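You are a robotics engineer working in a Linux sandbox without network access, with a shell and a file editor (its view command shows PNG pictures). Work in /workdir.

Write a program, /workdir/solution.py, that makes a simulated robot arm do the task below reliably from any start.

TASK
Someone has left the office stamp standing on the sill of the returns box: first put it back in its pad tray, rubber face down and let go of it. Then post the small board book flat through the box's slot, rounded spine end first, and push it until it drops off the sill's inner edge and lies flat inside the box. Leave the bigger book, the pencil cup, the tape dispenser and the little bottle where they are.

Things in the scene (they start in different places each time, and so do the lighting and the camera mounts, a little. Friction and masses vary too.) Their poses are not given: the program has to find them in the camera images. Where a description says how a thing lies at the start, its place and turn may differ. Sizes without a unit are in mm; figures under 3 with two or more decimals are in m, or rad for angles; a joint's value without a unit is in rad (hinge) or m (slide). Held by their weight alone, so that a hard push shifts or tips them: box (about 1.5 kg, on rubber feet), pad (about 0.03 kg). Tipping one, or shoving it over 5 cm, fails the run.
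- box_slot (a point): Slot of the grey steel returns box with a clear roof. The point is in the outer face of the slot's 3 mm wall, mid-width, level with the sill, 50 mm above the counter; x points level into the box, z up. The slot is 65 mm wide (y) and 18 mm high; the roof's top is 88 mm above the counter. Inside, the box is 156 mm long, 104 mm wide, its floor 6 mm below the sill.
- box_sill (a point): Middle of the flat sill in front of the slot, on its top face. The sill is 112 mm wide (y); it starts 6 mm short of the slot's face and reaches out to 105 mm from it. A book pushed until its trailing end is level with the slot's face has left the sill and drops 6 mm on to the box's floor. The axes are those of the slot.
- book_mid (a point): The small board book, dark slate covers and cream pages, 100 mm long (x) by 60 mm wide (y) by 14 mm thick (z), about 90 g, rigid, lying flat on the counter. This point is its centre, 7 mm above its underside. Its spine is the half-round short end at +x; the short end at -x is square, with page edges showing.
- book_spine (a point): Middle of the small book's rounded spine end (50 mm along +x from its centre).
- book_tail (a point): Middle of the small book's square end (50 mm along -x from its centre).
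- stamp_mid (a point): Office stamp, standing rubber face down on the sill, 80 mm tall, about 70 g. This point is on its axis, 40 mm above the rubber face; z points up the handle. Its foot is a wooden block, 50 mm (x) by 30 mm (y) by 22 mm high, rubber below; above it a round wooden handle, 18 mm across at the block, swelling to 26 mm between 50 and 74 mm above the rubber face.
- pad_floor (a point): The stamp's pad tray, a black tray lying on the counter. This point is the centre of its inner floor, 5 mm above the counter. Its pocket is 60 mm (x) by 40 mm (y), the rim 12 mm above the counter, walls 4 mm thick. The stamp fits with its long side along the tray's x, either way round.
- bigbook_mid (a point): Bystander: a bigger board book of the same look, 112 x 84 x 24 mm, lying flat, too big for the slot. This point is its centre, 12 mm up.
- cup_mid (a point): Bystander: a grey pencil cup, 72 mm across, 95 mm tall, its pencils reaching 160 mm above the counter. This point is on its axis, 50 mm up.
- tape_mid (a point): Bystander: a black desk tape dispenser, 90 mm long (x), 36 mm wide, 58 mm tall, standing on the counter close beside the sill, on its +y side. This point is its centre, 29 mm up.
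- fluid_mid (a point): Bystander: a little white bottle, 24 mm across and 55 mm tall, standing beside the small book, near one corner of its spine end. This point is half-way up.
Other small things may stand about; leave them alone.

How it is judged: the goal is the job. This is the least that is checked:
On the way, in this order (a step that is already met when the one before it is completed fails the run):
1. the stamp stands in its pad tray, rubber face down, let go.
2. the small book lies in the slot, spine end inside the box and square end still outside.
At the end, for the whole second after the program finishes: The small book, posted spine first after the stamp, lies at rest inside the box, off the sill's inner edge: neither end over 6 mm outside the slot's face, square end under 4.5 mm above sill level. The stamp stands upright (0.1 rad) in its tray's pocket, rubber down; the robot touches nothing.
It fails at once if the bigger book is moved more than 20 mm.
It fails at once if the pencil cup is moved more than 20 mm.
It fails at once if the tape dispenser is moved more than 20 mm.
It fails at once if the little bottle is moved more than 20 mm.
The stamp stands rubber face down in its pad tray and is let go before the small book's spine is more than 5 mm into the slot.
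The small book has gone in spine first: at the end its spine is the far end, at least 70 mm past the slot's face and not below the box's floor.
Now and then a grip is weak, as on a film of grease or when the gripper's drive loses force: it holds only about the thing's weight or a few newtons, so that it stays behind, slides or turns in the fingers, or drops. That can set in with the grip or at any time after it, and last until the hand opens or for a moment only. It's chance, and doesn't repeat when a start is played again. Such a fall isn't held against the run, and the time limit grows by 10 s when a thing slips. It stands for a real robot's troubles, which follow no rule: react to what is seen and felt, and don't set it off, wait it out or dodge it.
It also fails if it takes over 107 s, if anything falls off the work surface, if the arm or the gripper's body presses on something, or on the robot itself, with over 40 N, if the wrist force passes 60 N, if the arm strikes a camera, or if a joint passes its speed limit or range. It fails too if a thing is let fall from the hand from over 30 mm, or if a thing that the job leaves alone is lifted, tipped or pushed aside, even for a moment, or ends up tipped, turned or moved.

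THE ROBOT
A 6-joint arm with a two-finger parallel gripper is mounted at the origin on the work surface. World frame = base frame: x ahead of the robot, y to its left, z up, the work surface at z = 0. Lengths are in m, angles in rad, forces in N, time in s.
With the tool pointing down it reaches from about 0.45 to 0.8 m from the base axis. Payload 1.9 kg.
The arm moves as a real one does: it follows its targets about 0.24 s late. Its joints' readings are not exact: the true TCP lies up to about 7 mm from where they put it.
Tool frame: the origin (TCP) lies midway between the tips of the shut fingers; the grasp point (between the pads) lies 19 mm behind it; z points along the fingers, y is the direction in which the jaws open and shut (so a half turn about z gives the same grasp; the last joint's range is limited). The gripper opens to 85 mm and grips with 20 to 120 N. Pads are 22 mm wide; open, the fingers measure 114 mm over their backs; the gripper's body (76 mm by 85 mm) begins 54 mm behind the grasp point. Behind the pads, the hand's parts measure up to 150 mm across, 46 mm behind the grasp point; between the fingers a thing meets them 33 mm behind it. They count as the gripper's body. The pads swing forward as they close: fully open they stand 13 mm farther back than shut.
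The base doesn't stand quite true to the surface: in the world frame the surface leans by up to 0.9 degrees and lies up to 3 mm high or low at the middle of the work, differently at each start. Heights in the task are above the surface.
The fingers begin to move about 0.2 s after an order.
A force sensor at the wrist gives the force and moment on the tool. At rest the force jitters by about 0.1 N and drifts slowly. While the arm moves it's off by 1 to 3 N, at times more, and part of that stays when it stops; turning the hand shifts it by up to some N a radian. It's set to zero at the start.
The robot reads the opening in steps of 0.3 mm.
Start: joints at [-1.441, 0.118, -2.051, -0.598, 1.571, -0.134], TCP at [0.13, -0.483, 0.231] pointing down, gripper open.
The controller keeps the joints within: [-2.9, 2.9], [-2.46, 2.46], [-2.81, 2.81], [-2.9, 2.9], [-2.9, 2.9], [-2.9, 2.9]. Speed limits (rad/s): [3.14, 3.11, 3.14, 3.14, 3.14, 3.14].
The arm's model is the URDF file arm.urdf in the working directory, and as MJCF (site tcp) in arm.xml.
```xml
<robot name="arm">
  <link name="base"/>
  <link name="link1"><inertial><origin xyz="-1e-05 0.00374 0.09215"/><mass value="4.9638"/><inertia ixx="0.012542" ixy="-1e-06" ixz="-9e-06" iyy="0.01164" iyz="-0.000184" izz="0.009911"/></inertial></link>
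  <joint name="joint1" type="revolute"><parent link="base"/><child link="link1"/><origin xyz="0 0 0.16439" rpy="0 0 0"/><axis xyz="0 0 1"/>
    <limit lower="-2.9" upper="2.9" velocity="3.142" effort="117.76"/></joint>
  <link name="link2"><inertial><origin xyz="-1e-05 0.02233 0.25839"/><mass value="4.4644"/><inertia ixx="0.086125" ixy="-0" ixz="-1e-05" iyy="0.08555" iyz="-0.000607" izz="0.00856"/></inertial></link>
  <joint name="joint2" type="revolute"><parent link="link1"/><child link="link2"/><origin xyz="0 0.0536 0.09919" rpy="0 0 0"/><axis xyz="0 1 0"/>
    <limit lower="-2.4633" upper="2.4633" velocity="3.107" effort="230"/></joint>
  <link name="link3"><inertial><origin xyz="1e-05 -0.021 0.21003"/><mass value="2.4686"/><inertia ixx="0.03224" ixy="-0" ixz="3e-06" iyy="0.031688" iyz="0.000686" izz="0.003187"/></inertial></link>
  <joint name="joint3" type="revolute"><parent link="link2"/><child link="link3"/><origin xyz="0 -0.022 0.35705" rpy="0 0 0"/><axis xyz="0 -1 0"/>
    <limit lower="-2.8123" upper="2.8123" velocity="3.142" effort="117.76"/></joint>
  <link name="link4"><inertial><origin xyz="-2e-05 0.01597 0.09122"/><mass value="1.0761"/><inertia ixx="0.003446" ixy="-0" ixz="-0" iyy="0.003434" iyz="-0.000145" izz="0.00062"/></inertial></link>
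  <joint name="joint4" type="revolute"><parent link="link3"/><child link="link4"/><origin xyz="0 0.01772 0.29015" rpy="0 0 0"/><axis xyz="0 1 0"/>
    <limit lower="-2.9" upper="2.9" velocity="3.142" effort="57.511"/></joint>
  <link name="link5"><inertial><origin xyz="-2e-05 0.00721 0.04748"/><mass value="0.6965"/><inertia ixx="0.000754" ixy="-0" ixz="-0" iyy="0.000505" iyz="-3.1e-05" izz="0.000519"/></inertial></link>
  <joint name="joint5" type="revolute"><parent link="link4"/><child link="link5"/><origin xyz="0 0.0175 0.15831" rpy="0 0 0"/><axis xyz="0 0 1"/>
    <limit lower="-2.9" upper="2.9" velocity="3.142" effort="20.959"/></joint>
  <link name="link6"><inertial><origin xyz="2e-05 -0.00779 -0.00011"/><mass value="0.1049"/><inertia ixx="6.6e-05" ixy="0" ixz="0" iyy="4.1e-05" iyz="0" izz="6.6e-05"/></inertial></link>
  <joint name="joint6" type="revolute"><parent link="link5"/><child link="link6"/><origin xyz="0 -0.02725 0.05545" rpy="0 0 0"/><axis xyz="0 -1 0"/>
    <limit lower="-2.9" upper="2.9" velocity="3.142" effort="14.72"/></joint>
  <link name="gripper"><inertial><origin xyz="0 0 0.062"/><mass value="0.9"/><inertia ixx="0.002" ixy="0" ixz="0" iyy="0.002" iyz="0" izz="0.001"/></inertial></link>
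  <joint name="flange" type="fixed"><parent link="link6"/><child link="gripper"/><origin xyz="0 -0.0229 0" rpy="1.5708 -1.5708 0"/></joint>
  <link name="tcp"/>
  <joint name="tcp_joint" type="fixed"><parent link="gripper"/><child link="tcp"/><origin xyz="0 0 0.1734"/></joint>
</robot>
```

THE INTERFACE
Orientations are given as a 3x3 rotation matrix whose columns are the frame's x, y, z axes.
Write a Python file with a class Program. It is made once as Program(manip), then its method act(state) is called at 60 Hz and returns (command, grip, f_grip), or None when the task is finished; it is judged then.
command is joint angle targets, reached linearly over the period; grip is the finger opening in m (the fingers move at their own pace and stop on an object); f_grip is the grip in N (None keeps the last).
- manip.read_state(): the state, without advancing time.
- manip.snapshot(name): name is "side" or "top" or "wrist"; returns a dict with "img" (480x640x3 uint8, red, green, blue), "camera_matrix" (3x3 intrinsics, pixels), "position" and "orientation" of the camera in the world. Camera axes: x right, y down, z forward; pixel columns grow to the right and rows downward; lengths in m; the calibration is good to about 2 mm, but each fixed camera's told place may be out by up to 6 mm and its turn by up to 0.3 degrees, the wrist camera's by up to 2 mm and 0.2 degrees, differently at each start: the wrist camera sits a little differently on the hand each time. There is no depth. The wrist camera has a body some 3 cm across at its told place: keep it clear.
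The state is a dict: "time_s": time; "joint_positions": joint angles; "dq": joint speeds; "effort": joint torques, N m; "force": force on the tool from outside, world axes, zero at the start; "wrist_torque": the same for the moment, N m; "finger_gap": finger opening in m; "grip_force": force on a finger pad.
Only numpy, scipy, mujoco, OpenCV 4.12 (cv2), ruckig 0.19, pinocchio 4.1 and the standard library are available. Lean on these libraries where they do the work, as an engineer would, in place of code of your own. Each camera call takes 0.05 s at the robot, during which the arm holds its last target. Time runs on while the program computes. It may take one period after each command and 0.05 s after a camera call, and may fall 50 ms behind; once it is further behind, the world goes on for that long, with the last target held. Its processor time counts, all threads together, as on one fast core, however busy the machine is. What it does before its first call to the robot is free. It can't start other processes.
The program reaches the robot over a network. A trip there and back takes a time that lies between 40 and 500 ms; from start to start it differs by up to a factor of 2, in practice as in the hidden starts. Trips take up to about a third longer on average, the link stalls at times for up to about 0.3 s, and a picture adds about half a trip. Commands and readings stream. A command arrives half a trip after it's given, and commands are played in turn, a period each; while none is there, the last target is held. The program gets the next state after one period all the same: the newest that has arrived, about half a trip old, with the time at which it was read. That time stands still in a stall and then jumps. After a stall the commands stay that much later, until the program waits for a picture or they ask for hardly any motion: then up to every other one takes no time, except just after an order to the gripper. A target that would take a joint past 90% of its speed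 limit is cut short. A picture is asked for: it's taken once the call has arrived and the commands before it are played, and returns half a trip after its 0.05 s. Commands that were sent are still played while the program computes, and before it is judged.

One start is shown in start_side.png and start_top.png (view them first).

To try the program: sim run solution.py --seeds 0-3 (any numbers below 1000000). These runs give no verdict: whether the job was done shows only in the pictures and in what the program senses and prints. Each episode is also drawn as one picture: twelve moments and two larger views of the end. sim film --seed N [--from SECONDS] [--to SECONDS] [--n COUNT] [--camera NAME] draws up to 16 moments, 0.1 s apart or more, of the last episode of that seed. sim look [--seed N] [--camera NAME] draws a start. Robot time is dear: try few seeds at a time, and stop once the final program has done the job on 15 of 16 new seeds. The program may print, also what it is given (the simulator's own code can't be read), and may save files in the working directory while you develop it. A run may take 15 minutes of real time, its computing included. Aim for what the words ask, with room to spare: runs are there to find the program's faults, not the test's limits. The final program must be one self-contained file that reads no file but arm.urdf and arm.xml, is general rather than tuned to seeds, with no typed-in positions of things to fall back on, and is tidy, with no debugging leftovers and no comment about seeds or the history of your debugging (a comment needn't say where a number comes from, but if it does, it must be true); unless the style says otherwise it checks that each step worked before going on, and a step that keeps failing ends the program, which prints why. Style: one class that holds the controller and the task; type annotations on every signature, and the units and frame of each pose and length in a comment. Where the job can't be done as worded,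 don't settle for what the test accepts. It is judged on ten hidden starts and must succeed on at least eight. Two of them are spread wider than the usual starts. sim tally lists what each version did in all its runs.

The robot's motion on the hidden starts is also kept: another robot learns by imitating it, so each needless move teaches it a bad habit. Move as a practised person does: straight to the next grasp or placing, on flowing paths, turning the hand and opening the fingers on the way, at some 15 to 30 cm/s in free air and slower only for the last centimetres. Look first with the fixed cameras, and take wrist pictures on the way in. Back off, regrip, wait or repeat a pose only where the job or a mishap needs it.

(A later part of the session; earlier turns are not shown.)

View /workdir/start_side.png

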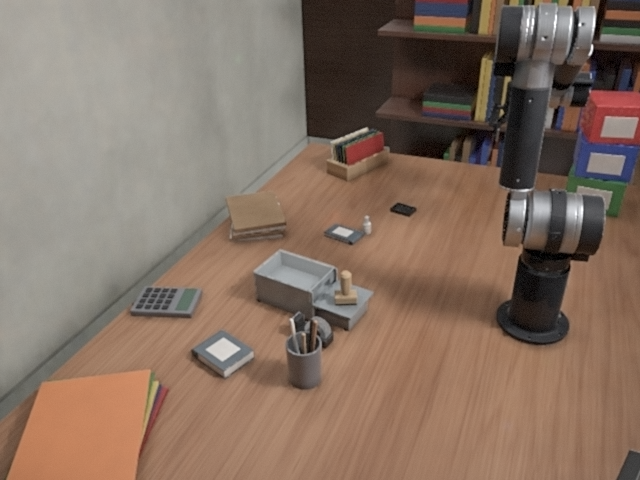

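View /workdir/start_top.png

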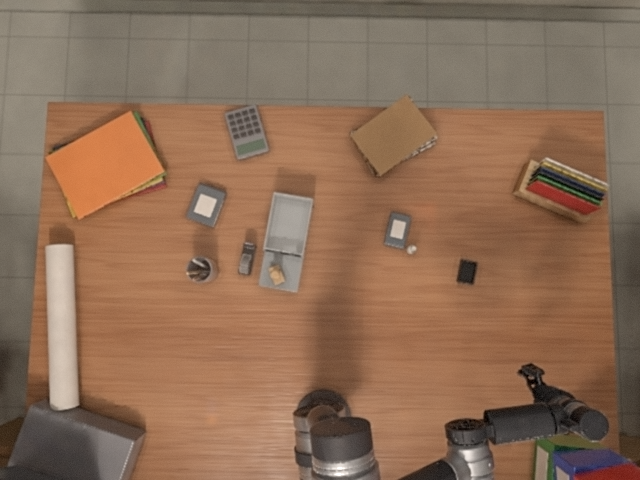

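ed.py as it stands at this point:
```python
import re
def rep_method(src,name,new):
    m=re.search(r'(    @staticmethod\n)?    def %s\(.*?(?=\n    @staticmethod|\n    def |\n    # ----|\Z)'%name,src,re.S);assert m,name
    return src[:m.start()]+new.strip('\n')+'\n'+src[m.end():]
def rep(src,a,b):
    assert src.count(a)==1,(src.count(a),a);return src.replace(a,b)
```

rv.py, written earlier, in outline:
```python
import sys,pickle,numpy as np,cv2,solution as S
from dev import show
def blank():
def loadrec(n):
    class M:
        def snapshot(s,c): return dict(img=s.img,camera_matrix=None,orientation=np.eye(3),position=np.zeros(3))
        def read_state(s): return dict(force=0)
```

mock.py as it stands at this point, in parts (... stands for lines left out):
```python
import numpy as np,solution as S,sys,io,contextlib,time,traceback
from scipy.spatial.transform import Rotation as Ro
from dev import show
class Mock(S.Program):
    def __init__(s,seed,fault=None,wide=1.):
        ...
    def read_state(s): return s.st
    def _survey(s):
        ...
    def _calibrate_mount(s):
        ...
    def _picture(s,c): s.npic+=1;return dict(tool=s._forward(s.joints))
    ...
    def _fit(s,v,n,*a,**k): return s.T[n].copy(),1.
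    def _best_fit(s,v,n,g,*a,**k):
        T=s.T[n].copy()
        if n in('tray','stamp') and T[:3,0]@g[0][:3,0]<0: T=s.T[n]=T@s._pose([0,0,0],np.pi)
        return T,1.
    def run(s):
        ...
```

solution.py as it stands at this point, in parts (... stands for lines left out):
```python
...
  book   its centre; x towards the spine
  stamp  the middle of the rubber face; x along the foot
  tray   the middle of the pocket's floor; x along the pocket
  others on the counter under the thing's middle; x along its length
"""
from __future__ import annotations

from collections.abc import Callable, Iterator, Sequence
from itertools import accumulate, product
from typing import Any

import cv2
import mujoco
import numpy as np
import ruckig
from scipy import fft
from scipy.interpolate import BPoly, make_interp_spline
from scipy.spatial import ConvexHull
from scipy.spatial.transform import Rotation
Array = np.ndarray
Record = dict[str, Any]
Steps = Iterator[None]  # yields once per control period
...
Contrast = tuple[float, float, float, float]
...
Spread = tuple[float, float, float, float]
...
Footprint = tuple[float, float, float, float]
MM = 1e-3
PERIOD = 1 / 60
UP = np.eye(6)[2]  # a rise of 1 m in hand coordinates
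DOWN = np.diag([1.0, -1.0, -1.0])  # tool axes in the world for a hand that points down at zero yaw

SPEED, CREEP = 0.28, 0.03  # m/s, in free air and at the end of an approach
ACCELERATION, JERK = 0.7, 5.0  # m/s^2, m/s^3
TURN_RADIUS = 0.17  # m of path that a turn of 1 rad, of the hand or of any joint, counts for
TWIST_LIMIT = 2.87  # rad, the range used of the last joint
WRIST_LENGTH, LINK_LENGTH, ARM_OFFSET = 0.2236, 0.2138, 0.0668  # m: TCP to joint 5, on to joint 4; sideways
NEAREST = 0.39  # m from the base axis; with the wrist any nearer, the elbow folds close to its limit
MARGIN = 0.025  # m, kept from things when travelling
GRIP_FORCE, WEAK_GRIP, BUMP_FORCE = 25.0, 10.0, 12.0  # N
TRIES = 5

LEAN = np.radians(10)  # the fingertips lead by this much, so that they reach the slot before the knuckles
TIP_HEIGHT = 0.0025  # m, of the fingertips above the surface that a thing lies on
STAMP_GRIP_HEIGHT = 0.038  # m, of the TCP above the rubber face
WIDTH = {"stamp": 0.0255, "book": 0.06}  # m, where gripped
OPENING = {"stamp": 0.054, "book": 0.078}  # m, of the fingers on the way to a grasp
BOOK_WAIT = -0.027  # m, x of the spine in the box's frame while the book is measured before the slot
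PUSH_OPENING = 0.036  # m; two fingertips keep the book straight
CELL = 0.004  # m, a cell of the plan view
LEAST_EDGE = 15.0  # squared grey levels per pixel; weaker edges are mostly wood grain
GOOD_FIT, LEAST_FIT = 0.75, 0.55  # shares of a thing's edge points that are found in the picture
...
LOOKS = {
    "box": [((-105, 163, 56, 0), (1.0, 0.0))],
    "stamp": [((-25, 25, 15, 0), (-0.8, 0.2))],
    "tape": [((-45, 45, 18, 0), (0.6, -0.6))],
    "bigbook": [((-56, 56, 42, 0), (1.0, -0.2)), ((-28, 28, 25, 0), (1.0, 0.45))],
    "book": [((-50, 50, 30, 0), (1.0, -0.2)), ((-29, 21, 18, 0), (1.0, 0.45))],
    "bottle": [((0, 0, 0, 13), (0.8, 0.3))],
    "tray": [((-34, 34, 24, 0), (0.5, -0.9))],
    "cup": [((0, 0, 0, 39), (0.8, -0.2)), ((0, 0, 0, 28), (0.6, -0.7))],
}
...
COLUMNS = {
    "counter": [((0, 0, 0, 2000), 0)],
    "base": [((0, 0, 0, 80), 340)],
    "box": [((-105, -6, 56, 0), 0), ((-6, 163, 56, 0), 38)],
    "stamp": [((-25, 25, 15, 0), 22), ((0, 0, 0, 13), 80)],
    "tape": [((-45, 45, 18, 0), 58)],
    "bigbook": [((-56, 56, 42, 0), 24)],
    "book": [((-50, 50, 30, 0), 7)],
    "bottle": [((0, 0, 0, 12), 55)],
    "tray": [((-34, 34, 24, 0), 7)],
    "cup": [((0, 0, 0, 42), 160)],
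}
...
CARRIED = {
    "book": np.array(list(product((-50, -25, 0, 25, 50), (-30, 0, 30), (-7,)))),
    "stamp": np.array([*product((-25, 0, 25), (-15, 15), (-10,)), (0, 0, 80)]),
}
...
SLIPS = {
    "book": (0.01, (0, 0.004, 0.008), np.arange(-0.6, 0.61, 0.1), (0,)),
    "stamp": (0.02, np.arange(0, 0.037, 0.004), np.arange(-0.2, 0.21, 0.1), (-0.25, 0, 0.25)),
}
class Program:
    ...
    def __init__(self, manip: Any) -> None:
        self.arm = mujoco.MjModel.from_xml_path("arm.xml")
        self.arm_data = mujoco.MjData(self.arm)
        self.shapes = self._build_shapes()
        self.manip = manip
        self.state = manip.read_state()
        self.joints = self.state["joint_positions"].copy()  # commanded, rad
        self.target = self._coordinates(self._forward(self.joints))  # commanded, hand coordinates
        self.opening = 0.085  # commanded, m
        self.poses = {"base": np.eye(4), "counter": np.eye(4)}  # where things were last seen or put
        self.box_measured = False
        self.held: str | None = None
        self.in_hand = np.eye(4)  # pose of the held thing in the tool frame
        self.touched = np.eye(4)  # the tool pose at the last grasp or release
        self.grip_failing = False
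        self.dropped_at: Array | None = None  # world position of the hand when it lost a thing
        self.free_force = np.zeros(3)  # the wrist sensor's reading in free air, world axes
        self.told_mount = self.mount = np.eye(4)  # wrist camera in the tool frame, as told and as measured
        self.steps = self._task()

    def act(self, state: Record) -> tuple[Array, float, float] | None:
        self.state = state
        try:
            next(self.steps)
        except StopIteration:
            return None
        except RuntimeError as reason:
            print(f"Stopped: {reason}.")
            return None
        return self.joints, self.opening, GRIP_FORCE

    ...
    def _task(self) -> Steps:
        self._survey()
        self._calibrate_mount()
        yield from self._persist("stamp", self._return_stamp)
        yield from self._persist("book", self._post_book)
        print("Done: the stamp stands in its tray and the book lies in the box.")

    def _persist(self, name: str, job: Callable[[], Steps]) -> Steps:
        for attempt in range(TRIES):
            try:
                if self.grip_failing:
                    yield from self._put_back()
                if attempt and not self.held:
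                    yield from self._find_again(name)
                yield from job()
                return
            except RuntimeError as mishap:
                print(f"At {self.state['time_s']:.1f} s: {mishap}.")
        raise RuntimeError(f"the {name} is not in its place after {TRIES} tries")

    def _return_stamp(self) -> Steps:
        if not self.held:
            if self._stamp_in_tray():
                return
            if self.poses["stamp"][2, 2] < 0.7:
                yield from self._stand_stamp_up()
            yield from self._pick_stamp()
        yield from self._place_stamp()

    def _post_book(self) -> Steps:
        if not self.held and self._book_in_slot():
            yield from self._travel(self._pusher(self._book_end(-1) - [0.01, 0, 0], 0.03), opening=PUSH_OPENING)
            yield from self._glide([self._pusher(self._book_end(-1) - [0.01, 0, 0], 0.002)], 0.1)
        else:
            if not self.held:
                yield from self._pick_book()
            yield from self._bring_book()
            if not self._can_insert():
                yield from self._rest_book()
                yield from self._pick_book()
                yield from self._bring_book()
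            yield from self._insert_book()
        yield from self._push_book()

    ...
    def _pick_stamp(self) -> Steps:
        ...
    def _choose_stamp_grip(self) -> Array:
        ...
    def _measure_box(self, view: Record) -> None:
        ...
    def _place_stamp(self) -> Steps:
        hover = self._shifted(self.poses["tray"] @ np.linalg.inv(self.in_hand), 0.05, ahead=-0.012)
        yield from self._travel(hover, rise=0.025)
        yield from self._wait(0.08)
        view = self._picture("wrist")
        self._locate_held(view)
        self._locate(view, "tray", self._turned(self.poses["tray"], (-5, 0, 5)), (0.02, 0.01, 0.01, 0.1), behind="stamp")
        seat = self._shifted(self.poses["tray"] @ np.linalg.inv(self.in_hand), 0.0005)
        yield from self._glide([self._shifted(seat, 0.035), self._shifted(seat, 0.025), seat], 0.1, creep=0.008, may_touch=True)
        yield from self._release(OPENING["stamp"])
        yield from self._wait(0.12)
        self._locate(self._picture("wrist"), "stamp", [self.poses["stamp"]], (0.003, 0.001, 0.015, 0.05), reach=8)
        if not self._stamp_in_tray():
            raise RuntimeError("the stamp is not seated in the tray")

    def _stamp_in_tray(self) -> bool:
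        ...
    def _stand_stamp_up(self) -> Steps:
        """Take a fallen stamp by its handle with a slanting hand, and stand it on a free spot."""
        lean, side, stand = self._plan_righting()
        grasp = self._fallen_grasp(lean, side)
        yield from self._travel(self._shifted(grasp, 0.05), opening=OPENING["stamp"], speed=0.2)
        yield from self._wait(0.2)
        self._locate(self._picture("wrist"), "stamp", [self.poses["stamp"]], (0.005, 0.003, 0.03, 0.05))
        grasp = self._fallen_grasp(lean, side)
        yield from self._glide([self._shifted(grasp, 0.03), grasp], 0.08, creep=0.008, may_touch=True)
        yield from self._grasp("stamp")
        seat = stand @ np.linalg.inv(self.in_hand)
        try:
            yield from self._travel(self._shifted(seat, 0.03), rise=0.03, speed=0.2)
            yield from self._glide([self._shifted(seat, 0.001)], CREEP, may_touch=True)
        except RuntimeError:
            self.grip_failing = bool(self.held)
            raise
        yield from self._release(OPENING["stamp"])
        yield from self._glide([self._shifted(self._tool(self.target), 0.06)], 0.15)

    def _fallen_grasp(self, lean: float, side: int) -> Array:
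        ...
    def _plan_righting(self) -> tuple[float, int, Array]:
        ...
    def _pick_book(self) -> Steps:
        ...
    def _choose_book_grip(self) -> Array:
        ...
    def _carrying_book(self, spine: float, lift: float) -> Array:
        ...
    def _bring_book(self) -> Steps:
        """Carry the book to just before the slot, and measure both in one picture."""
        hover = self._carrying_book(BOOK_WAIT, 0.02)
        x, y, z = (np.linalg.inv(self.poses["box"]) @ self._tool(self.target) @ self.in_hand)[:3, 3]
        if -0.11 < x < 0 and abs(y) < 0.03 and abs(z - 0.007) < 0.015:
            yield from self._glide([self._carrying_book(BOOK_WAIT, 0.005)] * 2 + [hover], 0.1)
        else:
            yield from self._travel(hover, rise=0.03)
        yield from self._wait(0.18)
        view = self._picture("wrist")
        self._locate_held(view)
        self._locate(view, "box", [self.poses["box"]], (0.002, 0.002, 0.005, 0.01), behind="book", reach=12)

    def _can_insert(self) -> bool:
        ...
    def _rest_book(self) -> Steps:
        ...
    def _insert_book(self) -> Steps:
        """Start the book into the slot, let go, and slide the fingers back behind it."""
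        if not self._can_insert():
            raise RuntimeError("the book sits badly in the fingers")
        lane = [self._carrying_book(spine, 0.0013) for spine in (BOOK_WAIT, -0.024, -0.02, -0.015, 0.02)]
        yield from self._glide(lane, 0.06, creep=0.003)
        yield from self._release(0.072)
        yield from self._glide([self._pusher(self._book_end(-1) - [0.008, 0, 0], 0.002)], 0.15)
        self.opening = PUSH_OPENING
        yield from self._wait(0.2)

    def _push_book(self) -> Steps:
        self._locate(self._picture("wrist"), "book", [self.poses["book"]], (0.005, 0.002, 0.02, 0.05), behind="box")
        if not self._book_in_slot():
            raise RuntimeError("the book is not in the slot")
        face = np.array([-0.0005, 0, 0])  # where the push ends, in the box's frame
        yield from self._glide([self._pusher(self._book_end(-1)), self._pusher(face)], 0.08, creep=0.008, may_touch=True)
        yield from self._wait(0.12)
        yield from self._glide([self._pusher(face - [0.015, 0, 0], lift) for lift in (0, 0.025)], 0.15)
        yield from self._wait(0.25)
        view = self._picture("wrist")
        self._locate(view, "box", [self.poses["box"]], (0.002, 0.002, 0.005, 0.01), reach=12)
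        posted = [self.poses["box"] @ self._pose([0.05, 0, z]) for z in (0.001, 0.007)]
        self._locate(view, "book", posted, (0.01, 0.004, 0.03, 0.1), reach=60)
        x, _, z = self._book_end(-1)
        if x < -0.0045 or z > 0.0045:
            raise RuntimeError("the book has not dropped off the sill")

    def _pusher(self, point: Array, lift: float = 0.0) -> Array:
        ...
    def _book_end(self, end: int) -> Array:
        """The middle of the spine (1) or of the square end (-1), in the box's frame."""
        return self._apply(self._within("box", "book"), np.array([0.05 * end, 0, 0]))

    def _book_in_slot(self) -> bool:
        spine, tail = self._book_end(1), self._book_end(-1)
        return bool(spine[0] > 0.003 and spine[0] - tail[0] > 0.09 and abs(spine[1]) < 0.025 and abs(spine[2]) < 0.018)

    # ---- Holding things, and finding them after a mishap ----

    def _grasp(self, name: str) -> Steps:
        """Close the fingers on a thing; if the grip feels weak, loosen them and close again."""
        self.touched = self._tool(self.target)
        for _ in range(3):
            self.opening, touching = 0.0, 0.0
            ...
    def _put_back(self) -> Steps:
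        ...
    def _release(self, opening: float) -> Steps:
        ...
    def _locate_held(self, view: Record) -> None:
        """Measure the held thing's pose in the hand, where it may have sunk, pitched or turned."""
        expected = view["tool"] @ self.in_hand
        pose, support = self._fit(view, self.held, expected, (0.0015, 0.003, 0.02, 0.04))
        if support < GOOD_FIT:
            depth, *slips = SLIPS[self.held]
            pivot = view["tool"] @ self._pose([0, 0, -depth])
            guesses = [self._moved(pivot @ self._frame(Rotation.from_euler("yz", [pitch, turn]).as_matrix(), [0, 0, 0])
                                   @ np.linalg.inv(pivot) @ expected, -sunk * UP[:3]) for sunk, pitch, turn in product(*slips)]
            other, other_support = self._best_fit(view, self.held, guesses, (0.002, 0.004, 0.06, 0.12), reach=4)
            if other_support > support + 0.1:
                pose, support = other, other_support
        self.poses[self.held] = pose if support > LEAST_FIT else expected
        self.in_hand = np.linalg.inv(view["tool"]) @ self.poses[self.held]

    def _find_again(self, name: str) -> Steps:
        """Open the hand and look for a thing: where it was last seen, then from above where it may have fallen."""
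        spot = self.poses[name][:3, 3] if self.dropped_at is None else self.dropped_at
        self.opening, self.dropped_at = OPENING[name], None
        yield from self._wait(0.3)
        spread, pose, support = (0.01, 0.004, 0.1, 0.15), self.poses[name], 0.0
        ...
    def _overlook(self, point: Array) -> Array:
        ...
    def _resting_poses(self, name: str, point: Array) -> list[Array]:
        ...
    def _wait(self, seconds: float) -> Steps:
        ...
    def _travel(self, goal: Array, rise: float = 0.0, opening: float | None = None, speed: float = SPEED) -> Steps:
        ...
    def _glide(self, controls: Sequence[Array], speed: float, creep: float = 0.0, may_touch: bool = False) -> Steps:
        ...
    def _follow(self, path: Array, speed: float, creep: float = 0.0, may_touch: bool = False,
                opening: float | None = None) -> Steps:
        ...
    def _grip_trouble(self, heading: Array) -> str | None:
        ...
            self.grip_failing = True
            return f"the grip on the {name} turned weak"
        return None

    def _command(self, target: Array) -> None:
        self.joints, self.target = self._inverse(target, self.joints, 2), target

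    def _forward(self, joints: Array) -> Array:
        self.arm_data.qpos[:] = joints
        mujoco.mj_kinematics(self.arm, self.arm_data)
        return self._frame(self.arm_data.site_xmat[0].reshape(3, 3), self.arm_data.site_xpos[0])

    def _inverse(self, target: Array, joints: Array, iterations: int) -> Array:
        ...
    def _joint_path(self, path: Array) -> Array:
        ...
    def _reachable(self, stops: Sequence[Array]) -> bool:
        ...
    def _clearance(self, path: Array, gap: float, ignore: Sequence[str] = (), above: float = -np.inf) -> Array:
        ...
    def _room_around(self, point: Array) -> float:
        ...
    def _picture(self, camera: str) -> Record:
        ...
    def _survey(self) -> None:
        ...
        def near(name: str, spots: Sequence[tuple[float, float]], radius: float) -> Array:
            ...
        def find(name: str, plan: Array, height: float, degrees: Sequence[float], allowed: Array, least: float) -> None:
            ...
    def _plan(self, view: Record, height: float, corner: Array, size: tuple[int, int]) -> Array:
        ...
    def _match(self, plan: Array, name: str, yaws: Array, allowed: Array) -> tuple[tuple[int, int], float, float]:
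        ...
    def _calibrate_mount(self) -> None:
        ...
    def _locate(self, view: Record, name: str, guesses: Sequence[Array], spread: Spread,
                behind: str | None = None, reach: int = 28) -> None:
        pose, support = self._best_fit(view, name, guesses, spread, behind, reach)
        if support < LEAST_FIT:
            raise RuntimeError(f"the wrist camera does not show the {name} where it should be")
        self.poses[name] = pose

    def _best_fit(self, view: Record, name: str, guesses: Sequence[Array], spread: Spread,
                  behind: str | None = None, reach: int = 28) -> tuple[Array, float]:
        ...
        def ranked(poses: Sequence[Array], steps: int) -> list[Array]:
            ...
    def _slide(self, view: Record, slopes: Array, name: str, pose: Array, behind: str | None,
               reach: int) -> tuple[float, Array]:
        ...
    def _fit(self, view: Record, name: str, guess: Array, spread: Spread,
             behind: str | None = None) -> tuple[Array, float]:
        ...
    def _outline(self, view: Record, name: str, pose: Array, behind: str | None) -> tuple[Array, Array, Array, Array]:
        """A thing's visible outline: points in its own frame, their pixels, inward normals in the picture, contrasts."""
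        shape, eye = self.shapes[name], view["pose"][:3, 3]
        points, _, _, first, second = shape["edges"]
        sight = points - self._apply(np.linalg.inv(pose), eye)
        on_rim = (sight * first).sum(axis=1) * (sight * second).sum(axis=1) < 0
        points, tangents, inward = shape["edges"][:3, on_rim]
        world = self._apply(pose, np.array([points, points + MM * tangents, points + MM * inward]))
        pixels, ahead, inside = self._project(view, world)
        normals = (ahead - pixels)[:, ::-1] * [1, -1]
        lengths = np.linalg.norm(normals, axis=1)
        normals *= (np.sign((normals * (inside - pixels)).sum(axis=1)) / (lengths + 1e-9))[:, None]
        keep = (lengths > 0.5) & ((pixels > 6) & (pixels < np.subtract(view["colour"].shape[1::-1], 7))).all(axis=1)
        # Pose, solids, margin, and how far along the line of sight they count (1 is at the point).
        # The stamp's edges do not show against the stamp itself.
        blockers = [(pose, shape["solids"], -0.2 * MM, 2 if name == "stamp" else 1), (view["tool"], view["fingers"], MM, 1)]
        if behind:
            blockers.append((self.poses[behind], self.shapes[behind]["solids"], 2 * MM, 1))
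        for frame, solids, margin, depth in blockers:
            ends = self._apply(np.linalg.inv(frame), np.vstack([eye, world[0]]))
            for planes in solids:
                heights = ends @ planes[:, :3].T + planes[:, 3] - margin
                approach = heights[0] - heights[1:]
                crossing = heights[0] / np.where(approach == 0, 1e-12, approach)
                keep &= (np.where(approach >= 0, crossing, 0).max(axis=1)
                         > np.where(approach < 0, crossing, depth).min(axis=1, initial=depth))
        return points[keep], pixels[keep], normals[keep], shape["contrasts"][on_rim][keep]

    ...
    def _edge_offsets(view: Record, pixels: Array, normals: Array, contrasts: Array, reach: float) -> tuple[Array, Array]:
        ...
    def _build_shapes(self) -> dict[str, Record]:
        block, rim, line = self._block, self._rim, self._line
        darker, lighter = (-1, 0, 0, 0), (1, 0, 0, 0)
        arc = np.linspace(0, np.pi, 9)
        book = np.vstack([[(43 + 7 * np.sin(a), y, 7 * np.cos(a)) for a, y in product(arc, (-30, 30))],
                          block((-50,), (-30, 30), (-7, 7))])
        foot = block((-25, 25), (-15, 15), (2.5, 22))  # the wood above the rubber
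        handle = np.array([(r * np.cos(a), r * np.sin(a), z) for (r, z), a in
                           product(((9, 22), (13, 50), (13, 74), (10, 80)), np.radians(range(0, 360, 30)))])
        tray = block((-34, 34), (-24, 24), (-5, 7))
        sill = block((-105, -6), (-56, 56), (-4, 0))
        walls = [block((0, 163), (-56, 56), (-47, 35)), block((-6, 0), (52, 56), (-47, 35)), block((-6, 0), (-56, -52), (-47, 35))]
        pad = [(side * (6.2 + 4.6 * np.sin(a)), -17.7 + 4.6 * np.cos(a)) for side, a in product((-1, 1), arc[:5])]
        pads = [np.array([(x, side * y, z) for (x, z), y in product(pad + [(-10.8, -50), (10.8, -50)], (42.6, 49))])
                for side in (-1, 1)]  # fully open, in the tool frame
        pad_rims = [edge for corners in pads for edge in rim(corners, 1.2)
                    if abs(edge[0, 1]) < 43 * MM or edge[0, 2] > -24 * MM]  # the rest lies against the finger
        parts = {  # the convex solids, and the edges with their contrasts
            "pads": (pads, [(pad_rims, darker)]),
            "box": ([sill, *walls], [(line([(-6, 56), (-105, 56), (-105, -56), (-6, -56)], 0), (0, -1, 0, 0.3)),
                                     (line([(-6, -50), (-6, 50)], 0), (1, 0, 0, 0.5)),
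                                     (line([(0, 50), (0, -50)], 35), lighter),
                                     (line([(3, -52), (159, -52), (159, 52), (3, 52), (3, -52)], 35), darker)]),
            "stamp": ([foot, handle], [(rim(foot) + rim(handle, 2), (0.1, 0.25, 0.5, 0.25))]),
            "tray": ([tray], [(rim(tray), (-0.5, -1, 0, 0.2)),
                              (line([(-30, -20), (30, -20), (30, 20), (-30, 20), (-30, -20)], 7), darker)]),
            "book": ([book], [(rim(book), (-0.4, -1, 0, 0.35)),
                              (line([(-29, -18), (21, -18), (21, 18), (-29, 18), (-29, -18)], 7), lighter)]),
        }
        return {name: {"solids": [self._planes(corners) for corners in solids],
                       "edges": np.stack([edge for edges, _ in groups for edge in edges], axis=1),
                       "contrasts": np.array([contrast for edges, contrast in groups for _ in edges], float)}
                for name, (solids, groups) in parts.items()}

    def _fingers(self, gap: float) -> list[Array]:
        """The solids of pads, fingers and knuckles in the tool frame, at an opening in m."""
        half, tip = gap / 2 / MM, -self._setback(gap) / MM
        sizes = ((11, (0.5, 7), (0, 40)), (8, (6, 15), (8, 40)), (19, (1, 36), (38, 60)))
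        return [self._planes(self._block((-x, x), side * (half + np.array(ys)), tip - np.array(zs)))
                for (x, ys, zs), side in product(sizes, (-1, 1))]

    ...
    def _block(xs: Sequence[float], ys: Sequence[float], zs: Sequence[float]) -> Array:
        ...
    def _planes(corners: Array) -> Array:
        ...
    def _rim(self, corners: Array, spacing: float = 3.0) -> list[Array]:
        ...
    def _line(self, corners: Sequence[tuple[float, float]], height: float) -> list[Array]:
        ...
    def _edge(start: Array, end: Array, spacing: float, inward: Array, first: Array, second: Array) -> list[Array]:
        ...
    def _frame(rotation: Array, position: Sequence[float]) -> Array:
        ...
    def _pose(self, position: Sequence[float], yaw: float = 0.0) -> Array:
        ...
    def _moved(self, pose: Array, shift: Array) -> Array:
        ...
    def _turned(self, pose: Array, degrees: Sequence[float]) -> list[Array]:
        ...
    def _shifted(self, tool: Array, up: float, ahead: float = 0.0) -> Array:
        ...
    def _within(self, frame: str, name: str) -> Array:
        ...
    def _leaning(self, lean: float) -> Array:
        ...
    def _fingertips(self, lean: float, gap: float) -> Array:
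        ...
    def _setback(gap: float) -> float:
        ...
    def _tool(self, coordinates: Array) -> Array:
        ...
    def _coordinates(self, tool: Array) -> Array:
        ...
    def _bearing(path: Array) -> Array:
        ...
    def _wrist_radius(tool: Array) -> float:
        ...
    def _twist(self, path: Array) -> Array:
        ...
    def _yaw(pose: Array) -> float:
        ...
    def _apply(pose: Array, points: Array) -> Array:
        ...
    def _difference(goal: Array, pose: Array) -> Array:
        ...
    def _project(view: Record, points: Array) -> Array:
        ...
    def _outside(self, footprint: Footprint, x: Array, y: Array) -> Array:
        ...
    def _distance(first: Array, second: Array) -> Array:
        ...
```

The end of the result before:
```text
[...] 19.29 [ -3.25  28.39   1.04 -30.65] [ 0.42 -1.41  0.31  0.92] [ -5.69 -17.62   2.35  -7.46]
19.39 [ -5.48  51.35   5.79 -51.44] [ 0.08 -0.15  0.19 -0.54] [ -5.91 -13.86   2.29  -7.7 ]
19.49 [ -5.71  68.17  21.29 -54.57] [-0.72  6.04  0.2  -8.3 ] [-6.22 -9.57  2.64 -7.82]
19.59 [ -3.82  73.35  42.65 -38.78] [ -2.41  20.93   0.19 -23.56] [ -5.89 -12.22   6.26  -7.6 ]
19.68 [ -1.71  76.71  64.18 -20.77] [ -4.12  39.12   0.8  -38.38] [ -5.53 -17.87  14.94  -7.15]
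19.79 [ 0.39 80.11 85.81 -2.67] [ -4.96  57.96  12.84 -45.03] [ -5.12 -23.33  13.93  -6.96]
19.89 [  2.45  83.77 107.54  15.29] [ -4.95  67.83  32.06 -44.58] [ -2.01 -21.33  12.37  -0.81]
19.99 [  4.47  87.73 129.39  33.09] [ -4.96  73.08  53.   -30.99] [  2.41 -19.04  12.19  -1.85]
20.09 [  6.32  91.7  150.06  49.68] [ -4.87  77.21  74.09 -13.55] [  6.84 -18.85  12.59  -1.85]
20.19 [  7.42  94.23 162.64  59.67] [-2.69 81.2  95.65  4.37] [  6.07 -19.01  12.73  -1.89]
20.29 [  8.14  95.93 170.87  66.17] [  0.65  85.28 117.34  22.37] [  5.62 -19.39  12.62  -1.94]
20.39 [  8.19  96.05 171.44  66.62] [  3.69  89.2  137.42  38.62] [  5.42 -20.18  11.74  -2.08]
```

```bash
cd /workdir; python - <<'E'
from ed import *
s=open('solution.py').read()
s=s.replace('], 35)','], 34)').replace('(-47, 35)','(-47, 34)')
# label / foot shapes
a=s.index('        parts = {  # the convex');b=s.index('    def _fingers')
s=s[:a]+'''        wood = (0.1, 0.25, 0.5, 0.25)
        label = line([(-29, -18), (21, -18), (21, 18), (-29, 18), (-29, -18)], 7), lighter
        parts = {  # the convex solids, and the edges with their contrasts
            "pads": (pads, [(pad_rims, darker)]),
            "box": ([sill, *walls], [(line([(-6, 56), (-105, 56), (-105, -56), (-6, -56)], 0), (0, -1, 0, 0.3)),
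                                     (line([(-6, -50), (-6, 50)], 0), (1, 0, 0, 0.5)),
                                     (line([(0, 50), (0, -50)], 34), lighter),
                                     (line([(3, -52), (159, -52), (159, 52), (3, 52), (3, -52)], 34), darker)]),
            "tray": ([tray], [(rim(tray), (-0.5, -1, 0, 0.2)),
                              (line([(-30, -20), (30, -20), (30, 20), (-30, 20), (-30, -20)], 7), darker)]),
            "stamp": ([foot, handle], [(rim(foot) + rim(handle, 2), wood)]),
            "stamp foot": ([foot, handle], [(rim(foot, 1.5), (0.5, 0.5, 0.5, 0))]),  # shows well against the tray
            "book": ([book], [(rim(book), (-0.4, -1, 0, 0.35)), label]),
            "book label": ([book], [label]),  # shows well through the roof
        }
        return {name: {"solids": [self._planes(corners) for corners in solids],
                       "edges": np.stack([edge for edges, _ in groups for edge in edges], axis=1),
                       "contrasts": np.array([contrast for edges, contrast in groups for _ in edges], float)}
                for name, (solids, groups) in parts.items()}

'''+s[b:]
s=rep(s,'2 if name == "stamp" else 1','2 if "stamp" in name else 1')
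s=rep(s,'''        pose, support = self._best_fit(view, name, guesses, spread, behind, reach)
        if support < LEAST_FIT:
            raise RuntimeError(f"the wrist camera does not show the {name} where it should be")
        self.poses[name] = pose
''','''        """Set a thing's pose from a picture. The name may go on to say which part of the thing to look for."""
        pose, support = self._best_fit(view, name, guesses, spread, behind, reach)
        if support < LEAST_FIT:
            raise RuntimeError(f"the wrist camera does not show the {name} where it should be")
        self.poses[name.split()[0]] = pose
''')
s=rep(s,'"stamp", [self.poses["stamp"]], (0.003, 0.001, 0.015, 0.05), reach=8)','"stamp foot", [self.poses["stamp"]], (0.003, 0.001, 0.01, 0.05), reach=8)')
s=rep(s,'''        face = np.array([-0.0005, 0, 0])  # where the push ends, in the box's frame
''','''        face = np.zeros(3)  # the push ends at the slot's face, the origin of the box's frame
''')
s=rep(s,'''        yield from self._wait(0.12)
        yield from self._glide([self._pusher(face''','''        yield from self._wait(0.2)
        yield from self._glide([self._pusher(face''')
s=rep(s,'''        self._locate(view, "book", posted, (0.01, 0.004, 0.03, 0.1), reach=60)
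        x, _, z = self._book_end(-1)
        if x < -0.0045 or z > 0.0045:
            raise RuntimeError("the book has not dropped off the sill")
''','''        self._locate(view, "book label", posted, (0.01, 0.004, 0.01, 0.1), reach=60)
        if not self._book_posted():
            raise RuntimeError("the book has not dropped off the sill")
''')
s=rep(s,'''    # ---- Holding things''','''    def _book_posted(self) -> bool:
        x, y, z = self._book_end(-1)
        return bool(-0.0045 < x < 0.06 and abs(y) < 0.03 and abs(z) < 0.0045)

    # ---- Holding things''')
s=rep(s,'''        if not self.held and self._book_in_slot():
''','''        if not self.held and self._book_in_slot():
            if self._book_posted():
                return
''')
s=rep_method(s,'_persist','''
    def _persist(self, name: str, job: Callable[[], Steps]) -> Steps:
        """Do the job on a thing. After a mishap, find the thing again if need be and go on from there."""
        for attempt in range(TRIES):
            try:
                if self.grip_failing:
                    yield from self._put_back()
                if attempt and not self.held and not (yield from self._find_again(name)):
                    break
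                yield from job()
                return
            except RuntimeError as mishap:
                print(f"At {self.state['time_s']:.1f} s: {mishap}.")
        else:
            raise RuntimeError(f"the {name} is not in its place after {TRIES} tries")
        raise RuntimeError(f"the {name} is nowhere to be seen")
''')
s=rep_method(s,'_find_again','''
    def _find_again(self, name: str) -> Generator[None, None, bool]:
        """Open the hand and look for a thing: where it was last seen, then from above where it may have fallen."""
        spot = self.poses[name][:3, 3] if self.dropped_at is None else self.dropped_at
        self.opening, self.dropped_at = OPENING[name], None
        yield from self._wait(0.3)
        spread, pose, support = (0.01, 0.004, 0.1, 0.15), self.poses[name], 0.0
        if max(np.linalg.norm((place - pose[:3, 3])[:2]) for place in (spot, self.touched[:3, 3])) < 0.09:
            yield from self._travel(self._shifted(self.touched, 0.07))
            yield from self._wait(0.2)
            part = "book label" if name == "book" and self._book_in_slot() else name
            pose, support = self._best_fit(self._picture("wrist"), part, self._turned(pose, (0, -8, 8)), spread, reach=110)
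        for dx, dy in ((0, 0), (0, 0.12), (0, -0.12), (-0.1, 0), (0.1, 0)):
            if support > GOOD_FIT:
                break
            centre = np.array([spot[0] + dx, spot[1] + dy, self.poses["counter"][2, 3]])
            yield from self._travel(self._overlook(centre), rise=0.03 * (self.target[2] < 0.12))
            yield from self._wait(0.3)
            found = self._best_fit(self._picture("wrist"), name, self._resting_poses(name, centre), spread, reach=110)
            pose, support = max((pose, support), found, key=lambda fit: fit[1])
        self.poses[name] = pose
        return support > (GOOD_FIT if name == "book" else LEAST_FIT)  # the bigger book is a near match
''')
s=rep(s,"import Callable, Iterator, Sequence","import Callable, Generator, Iterator, Sequence")
s=rep(s,'''        return self.joints, self.opening, GRIP_FORCE
''','''        return self._ease_first_joint(), self.opening, GRIP_FORCE
''')
s=rep(s,'''    def _forward(self''','''    def _ease_first_joint(self) -> Array:
        """The joint command, with a brief lead whenever the first joint reverses, which friction makes it slow to do."""
        self.swing = np.clip(self.swing + (self.joints[0] - self.last_bearing) / (0.2 * STICKING), -1, 1)
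        self.settled_swing += (self.swing - self.settled_swing) * PERIOD / STICKING_TIME
        self.last_bearing = self.joints[0]
        return self.joints + STICKING * (self.swing - self.settled_swing) * np.eye(6)[0]

    def _forward(self''')
s=rep(s,'''        self.opening = 0.085''','''        self.last_bearing = self.joints[0]  # the first joint's last target, rad
        self.swing = self.settled_swing = 0.0  # the way it last turned, -1 to 1, and the same smoothed
        self.opening = 0.085''')
s=rep(s,"MARGIN = 0.025","STICKING, STICKING_TIME = 0.0018, 0.35  # rad by which friction holds the first joint back; s until the servo makes it up\nMARGIN = 0.025")
open('solution.py','w').write(s)
s=open('mock.py').read()
s=rep(s,"        T=s.T[n].copy()\n","        n=n.split()[0];T=s.T[n].copy()\n")
open('mock.py','w').write(s)
E
python mock.py 0-4 None; python mock.py 0-3 "('book','drop',60)"; python - <<'E'
from rv import *
import glob
p=blank()
for n in glob.glob('rec/*.pkl'):
    r=loadrec(n[4:9]);bx=[f for f in r['fits'] if f['name']=='box']
    for f in r['fits']:
        if f['name']=='stamp' and f['k']==4 and f['spread'][0]==.003:
            T,q=p._best_fit(r['views'][4],'stamp foot',[f['guess']],(0.003, 0.001, 0.01, 0.05),reach=8);print(n,'foot',round(f['q'],2),round(q,2),show(np.linalg.inv(f['poses']['tray'])@T))
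    if len(bx)>2:
        f=bx[-1];v=r['views'][f['k']];p.poses=f['poses'];B,q0=p._best_fit(v,'box',[f['guess']],f['spread']);T,q=p._best_fit(v,'book label',[B@p._pose([.05,0,z]) for z in(.001,.007)],(0.01, 0.004, 0.01, 0.1),reach=60);print('    label',round(q0,2),round(q,2),show(np.linalg.inv(B)@T))
E
```

```text
None flagged 0 of 4 time [17.7 19.6 22.1]
('book', 'drop', 60) flagged 0 of 3 time [22.9 26.4 28.5]
rec/36465.pkl foot 0.9 0.88 -0.9 -0.2 0.7 0.0 -0.0 2.3
rec/35398.pkl foot 0.89 1.0 -0.5 -0.6 0.7 0.2 -0.0 0.3
    label 1.0 1.0 47.0 -1.1 2.1 -0.1 0.0 -0.2
rec/61211.pkl foot 0.87 0.95 -0.1 -0.2 -0.7 0.3 0.2 -1.0
    label 0.79 1.0 49.0 -1.2 1.9 -0.0 0.0 -0.1
rec/76887.pkl foot 0.65 1.0 1.2 -1.0 1.0 0.2 0.0 -0.2
    label 0.77 1.0 47.8 0.1 1.7 0.0 -0.0 0.0
rec/95238.pkl foot 0.9 1.0 0.4 -0.4 0.6 -0.1 0.1 -0.1
    label 0.98 1.0 47.4 2.4 1.7 0.0 -0.0 -0.1
rec/30371.pkl foot 0.79 0.73 -0.5 -0.3 1.3 0.1 -0.1 1.8
rec/91228.pkl foot 0.87 0.84 -0.6 0.3 1.1 0.0 -0.1 0.3
    label 0.79 1.0 47.5 0.1 1.6 -0.1 0.0 0.2
rec/29430.pkl foot 0.79 0.91 0.8 0.2 3.3 0.0 -0.1 -0.1
    label 0.74 1.0 48.5 -0.2 1.7 0.1 -0.1 -0.1
```

```bash
cd /workdir; python - <<'E'
from rv import *
p=blank();o=[]
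for n in('29430','76887','95238','35398'):
    r=loadrec(n);v=r['views'][3];im=cv2.resize(v['img'],None,fx=3,fy=3,interpolation=cv2.INTER_CUBIC)
    for f in r['fits']:
        if f['k']==3: p.poses=f['poses'];print(n,f['name'],round(f['q'],2),'|',show(f['pose']),'| guess',show(f['guess']));overlay(p,im,v,f['name'],f['pose'],f['behind'],3)
    F=[(l[0]['force'][2]) for l in r['log'] if '_place_stamp/_release' in l[3] or '_place_stamp/_wait' in l[3]];print(np.round(F[::4],1))
    o.append(im[350:1200,700:1600])
cv2.imwrite('out/z.png',np.vstack([np.hstack(o[:2]),np.hstack(o[2:])])[...,::-1])
E
```

View /workdir/out/z.png

```text
29430 stamp 0.9 | 494.8 335.9 64.8 0.9 0.4 -15.5 | guess 494.8 335.9 65.2 -0.1 0.4 -15.2
29430 tray 0.91 | 497.0 326.9 10.5 0.2 0.0 -17.5 | guess 491.7 327.3 11.3 0.0 0.0 -16.0
[-1.1 -0.4 -1.1 -1.6 -0.9 10.2  8.9 10.9  0.9]
76887 stamp 0.77 | 478.9 -382.2 64.9 -0.1 0.2 33.8 | guess 479.8 -382.2 67.8 0.2 -0.2 30.4
76887 tray 0.88 | 482.2 -396.7 9.5 -0.2 0.1 28.2 | guess 485.7 -395.0 10.8 0.0 0.0 30.0
[-0.  -1.3 -0.1 -0.5 -1.2 -0.9 -0.8 -0.6 -0.5]
95238 stamp 0.89 | 439.5 -350.1 63.8 0.2 1.1 1.4 | guess 440.4 -350.0 64.6 0.2 0.0 1.0
95238 tray 0.97 | 446.5 -373.7 2.7 0.0 -0.3 2.1 | guess 446.0 -367.1 8.6 0.0 0.0 0.0
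[ 0.4  0.1 -0.9 -0.5 -0.7 -0.9 -0.9 -0.7 -0. ]
35398 stamp 0.98 | 543.8 316.5 62.8 2.0 -0.3 150.5 | guess 544.3 317.6 62.4 0.2 -0.3 150.9
35398 tray 0.98 | 559.2 330.4 11.3 -0.4 -0.0 152.0 | guess 554.0 331.5 8.9 0.0 0.0 152.0
[ 0.2 -1.3 -1.  -0.5 -0.5 -0.6 -0.7 -0.6  0.4]
```

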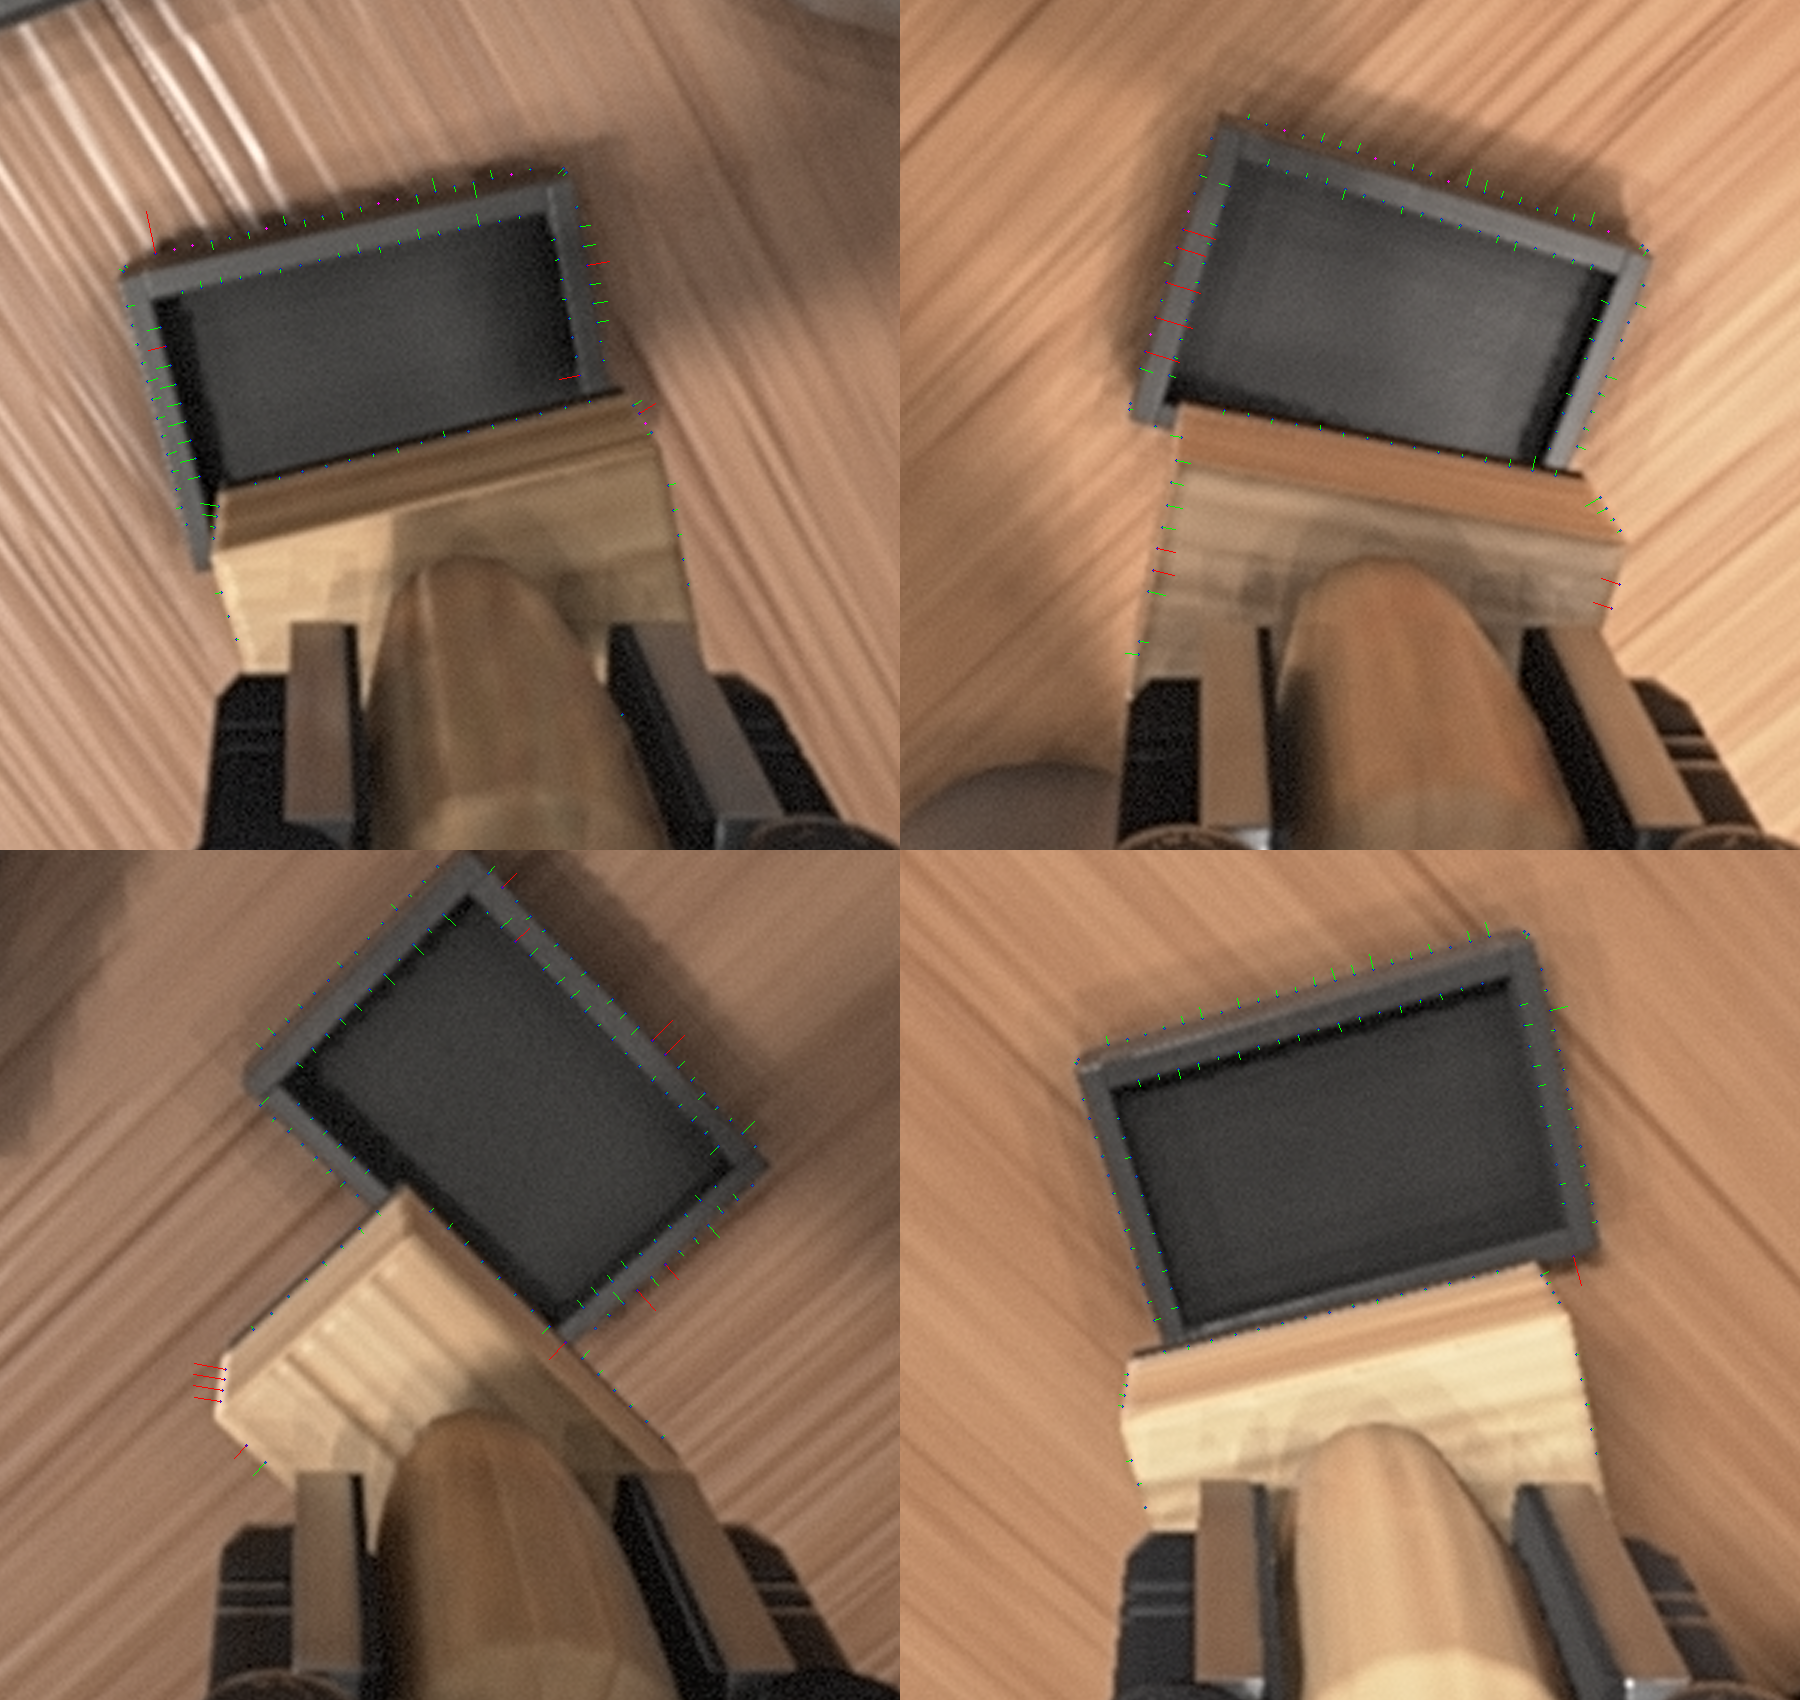

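```bash
cd /workdir; python - <<'E'
from ed import *
s=open('solution.py').read()
s=rep(s,"0.05, ahead=-0.012)","0.05, ahead=-0.022)")
s=rep(s,"(0.0015, 0.003, 0.02, 0.04)","(0.001, 0.0015, 0.015, 0.04)")
s=rep(s,'''        self._locate(view, "box", [self.poses["box"]], (0.002, 0.002, 0.005, 0.01), behind="book", reach=12)
''','''        self._refine_box(view, behind="book")

    def _refine_box(self, view: Record, behind: str | None = None) -> None:
        """Measure the box again from close by; if it shows badly, the earlier measurement stands."""
        pose, support = self._best_fit(view, "box", [self.poses["box"]], (0.002, 0.002, 0.005, 0.01), behind, reach=20)
        if support > LEAST_FIT:
            self.poses["box"] = pose
''')
s=rep(s,'''        self._locate(view, "box", [self.poses["box"]], (0.002, 0.002, 0.005, 0.01), reach=12)
''','''        self._refine_box(view)
''')
open('solution.py','w').write(s)
E
python mock.py 0-2 None; cat > go.sh <<'E'
sim run ${2:-dev.py} --seeds $1 | grep -v "drawn\|printed" | sed 's/  peaks (.*): / /'
E
sh go.sh 8-15
```

```text
None flagged 0 of 2 time [20.7 21.4 22.2]
seed 8: ran (27.23 s, 0.6 s of it while the program computed)
 {'wrist_N': 5.83, 'joint_speed': 0.41}
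    Done: the stamp stands in its tray and the book lies in the box.
    rec 49616 support pads:1.00 box:0.99 stamp:0.96 stamp:0.89 tray:0.92 stamp foot:1.00 book:0.99 book:0.98 box:0.99 book:0.96 box:0.83 book label:1.00
    stamp in tray 0.1 -0.4 0.1 0.1 0.1 -0.5 | book in box 48.5 1.9 1.4 -0.0 0.1 -0.1
    entry y -0.3..0.3  z 1.6..1.9 max F 23.0 twist 2.76
seed 9: ran (25.72 s, 0.54 s of it while the program computed)
 {'wrist_N': 5.02, 'joint_speed': 0.39}
    Done: the stamp stands in its tray and the book lies in the box.
    rec 01964 support pads:1.00 box:0.97 stamp:0.92 stamp:0.93 tray:0.89 stamp foot:0.97 book:0.93 book:0.89 box:0.99 book:0.96 box:0.79 book label:1.00
    stamp in tray 0.9 -0.3 0.3 -0.2 0.1 0.0 | book in box 48.2 1.6 2.1 -0.0 0.0 0.0
    entry y 0.0..0.1  z 1.7..2.0 max F 5.1 twist 1.89
seed 10: ran (26.6 s, 0.6 s of it while the program computed)
 {'wrist_N': 4.85, 'joint_speed': 0.41}
    Done: the stamp stands in its tray and the book lies in the box.
    rec 68620 support pads:1.00 box:1.00 stamp:1.00 stamp:0.86 tray:0.99 stamp foot:0.99 book:1.00 book:0.84 box:1.00 book:0.94 box:0.91 book label:1.00
    stamp in tray 0.9 -0.2 2.6 0.0 -0.0 0.6 | book in box 48.4 -0.4 1.4 -0.0 -0.0 0.1
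    entry y -0.1..-0.0  z 1.5..1.8 max F 20.6 twist 2.12
seed 11: ran (25.46 s, 0.84 s of it while the program computed)
 {'wrist_N': 6.63, 'joint_speed': 0.48}
    Done: the stamp stands in its tray and the book lies in the box.
    rec 46087 support pads:1.00 box:0.98 stamp:0.90 stamp:0.65 stamp:0.81 tray:0.94 stamp foot:1.00 book:0.97 book:0.90 box:0.98 book:0.90 box:0.73 book label:1.00
    stamp in tray 0.6 0.0 1.2 -0.1 0.1 0.6 | book in box 48.8 1.0 1.3 -0.1 0.1 -0.0
    entry y -1.0..-0.3  z 1.6..1.9 max F 22.6 twist 1.38
seed 12: ran (23.97 s, 0.37 s of it while the program computed)
 {'wrist_N': 6.26, 'joint_speed': 0.44}
    Done: the stamp stands in its tray and the book lies in the box.
    rec 17642 support pads:1.00 box:0.95 stamp:0.91 stamp:0.98 tray:1.00 stamp foot:0.98 book:0.99 book:0.98 box:1.00 book:0.93 box:0.76 book label:1.00
    stamp in tray 0.7 0.3 2.7 0.1 -0.1 0.5 | book in box 48.0 -0.2 2.0 -0.0 0.1 0.1
    entry y -0.2..-0.2  z 1.6..2.0 max F 22.4 twist 1.44
seed 13: ran (25.8 s, 0.23 s of it while the program computed)
 {'wrist_N': 5.85, 'joint_speed': 0.21}
    Done: the stamp stands in its tray and the book lies in the box.
    rec 22340 support pads:1.00 box:1.00 stamp:0.99 stamp:0.84 tray:0.92 stamp foot:0.94 book:0.99 book:0.89 box:1.00 book:0.84 box:0.94 book label:1.00
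    stamp in tray 0.2 0.8 -0.2 0.1 0.2 -0.7 | book in box 47.6 -0.2 2.2 -0.0 0.0 -0.2
    entry y 0.8..1.3  z 1.6..1.9 max F 21.3 twist 0.61
seed 14: ran (35.71 s, 0.42 s of it while the program computed)
 {'wrist_N': 5.56, 'joint_speed': 0.47}
    At 15.8 s: the book slipped from the fingers.
    At 20.9 s: the book slipped from the fingers.
    Done: the stamp stands in its tray and the book lies in the box.
    rec 73549 support pads:1.00 box:0.79 stamp:0.94 stamp:0.83 tray:0.95 stamp foot:0.90 book:0.99 book:0.99 book:0.97 book:0.99 book:0.99 book:0.97 box:0.89 book:0.94 box:0.73 book label:1.00
    stamp in tray -0.0 -0.8 -0.0 -0.0 0.1 1.2 | book in box 47.8 2.5 1.8 -0.0 0.0 0.4
    entry y 0.3..0.3  z 0.7..1.4 max F 22.3 twist 2.69
seed 15: ran (24.99 s, 0.43 s of it while the program computed)
 {'wrist_N': 8.48, 'joint_speed': 0.37}
    Done: the stamp stands in its tray and the book lies in the box.
    rec 94698 support pads:0.98 box:0.97 stamp:0.90 stamp:0.96 tray:0.96 stamp foot:0.98 book:0.99 book:0.97 box:0.99 book:0.95 box:0.75 book label:1.00
    stamp in tray -0.7 -0.3 0.1 0.1 -0.1 0.1 | book in box 48.1 0.2 1.7 -0.0 0.1 0.2
    entry y -0.4..0.1  z 1.7..2.2 max F 11.6 twist 2.72
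8 run
```

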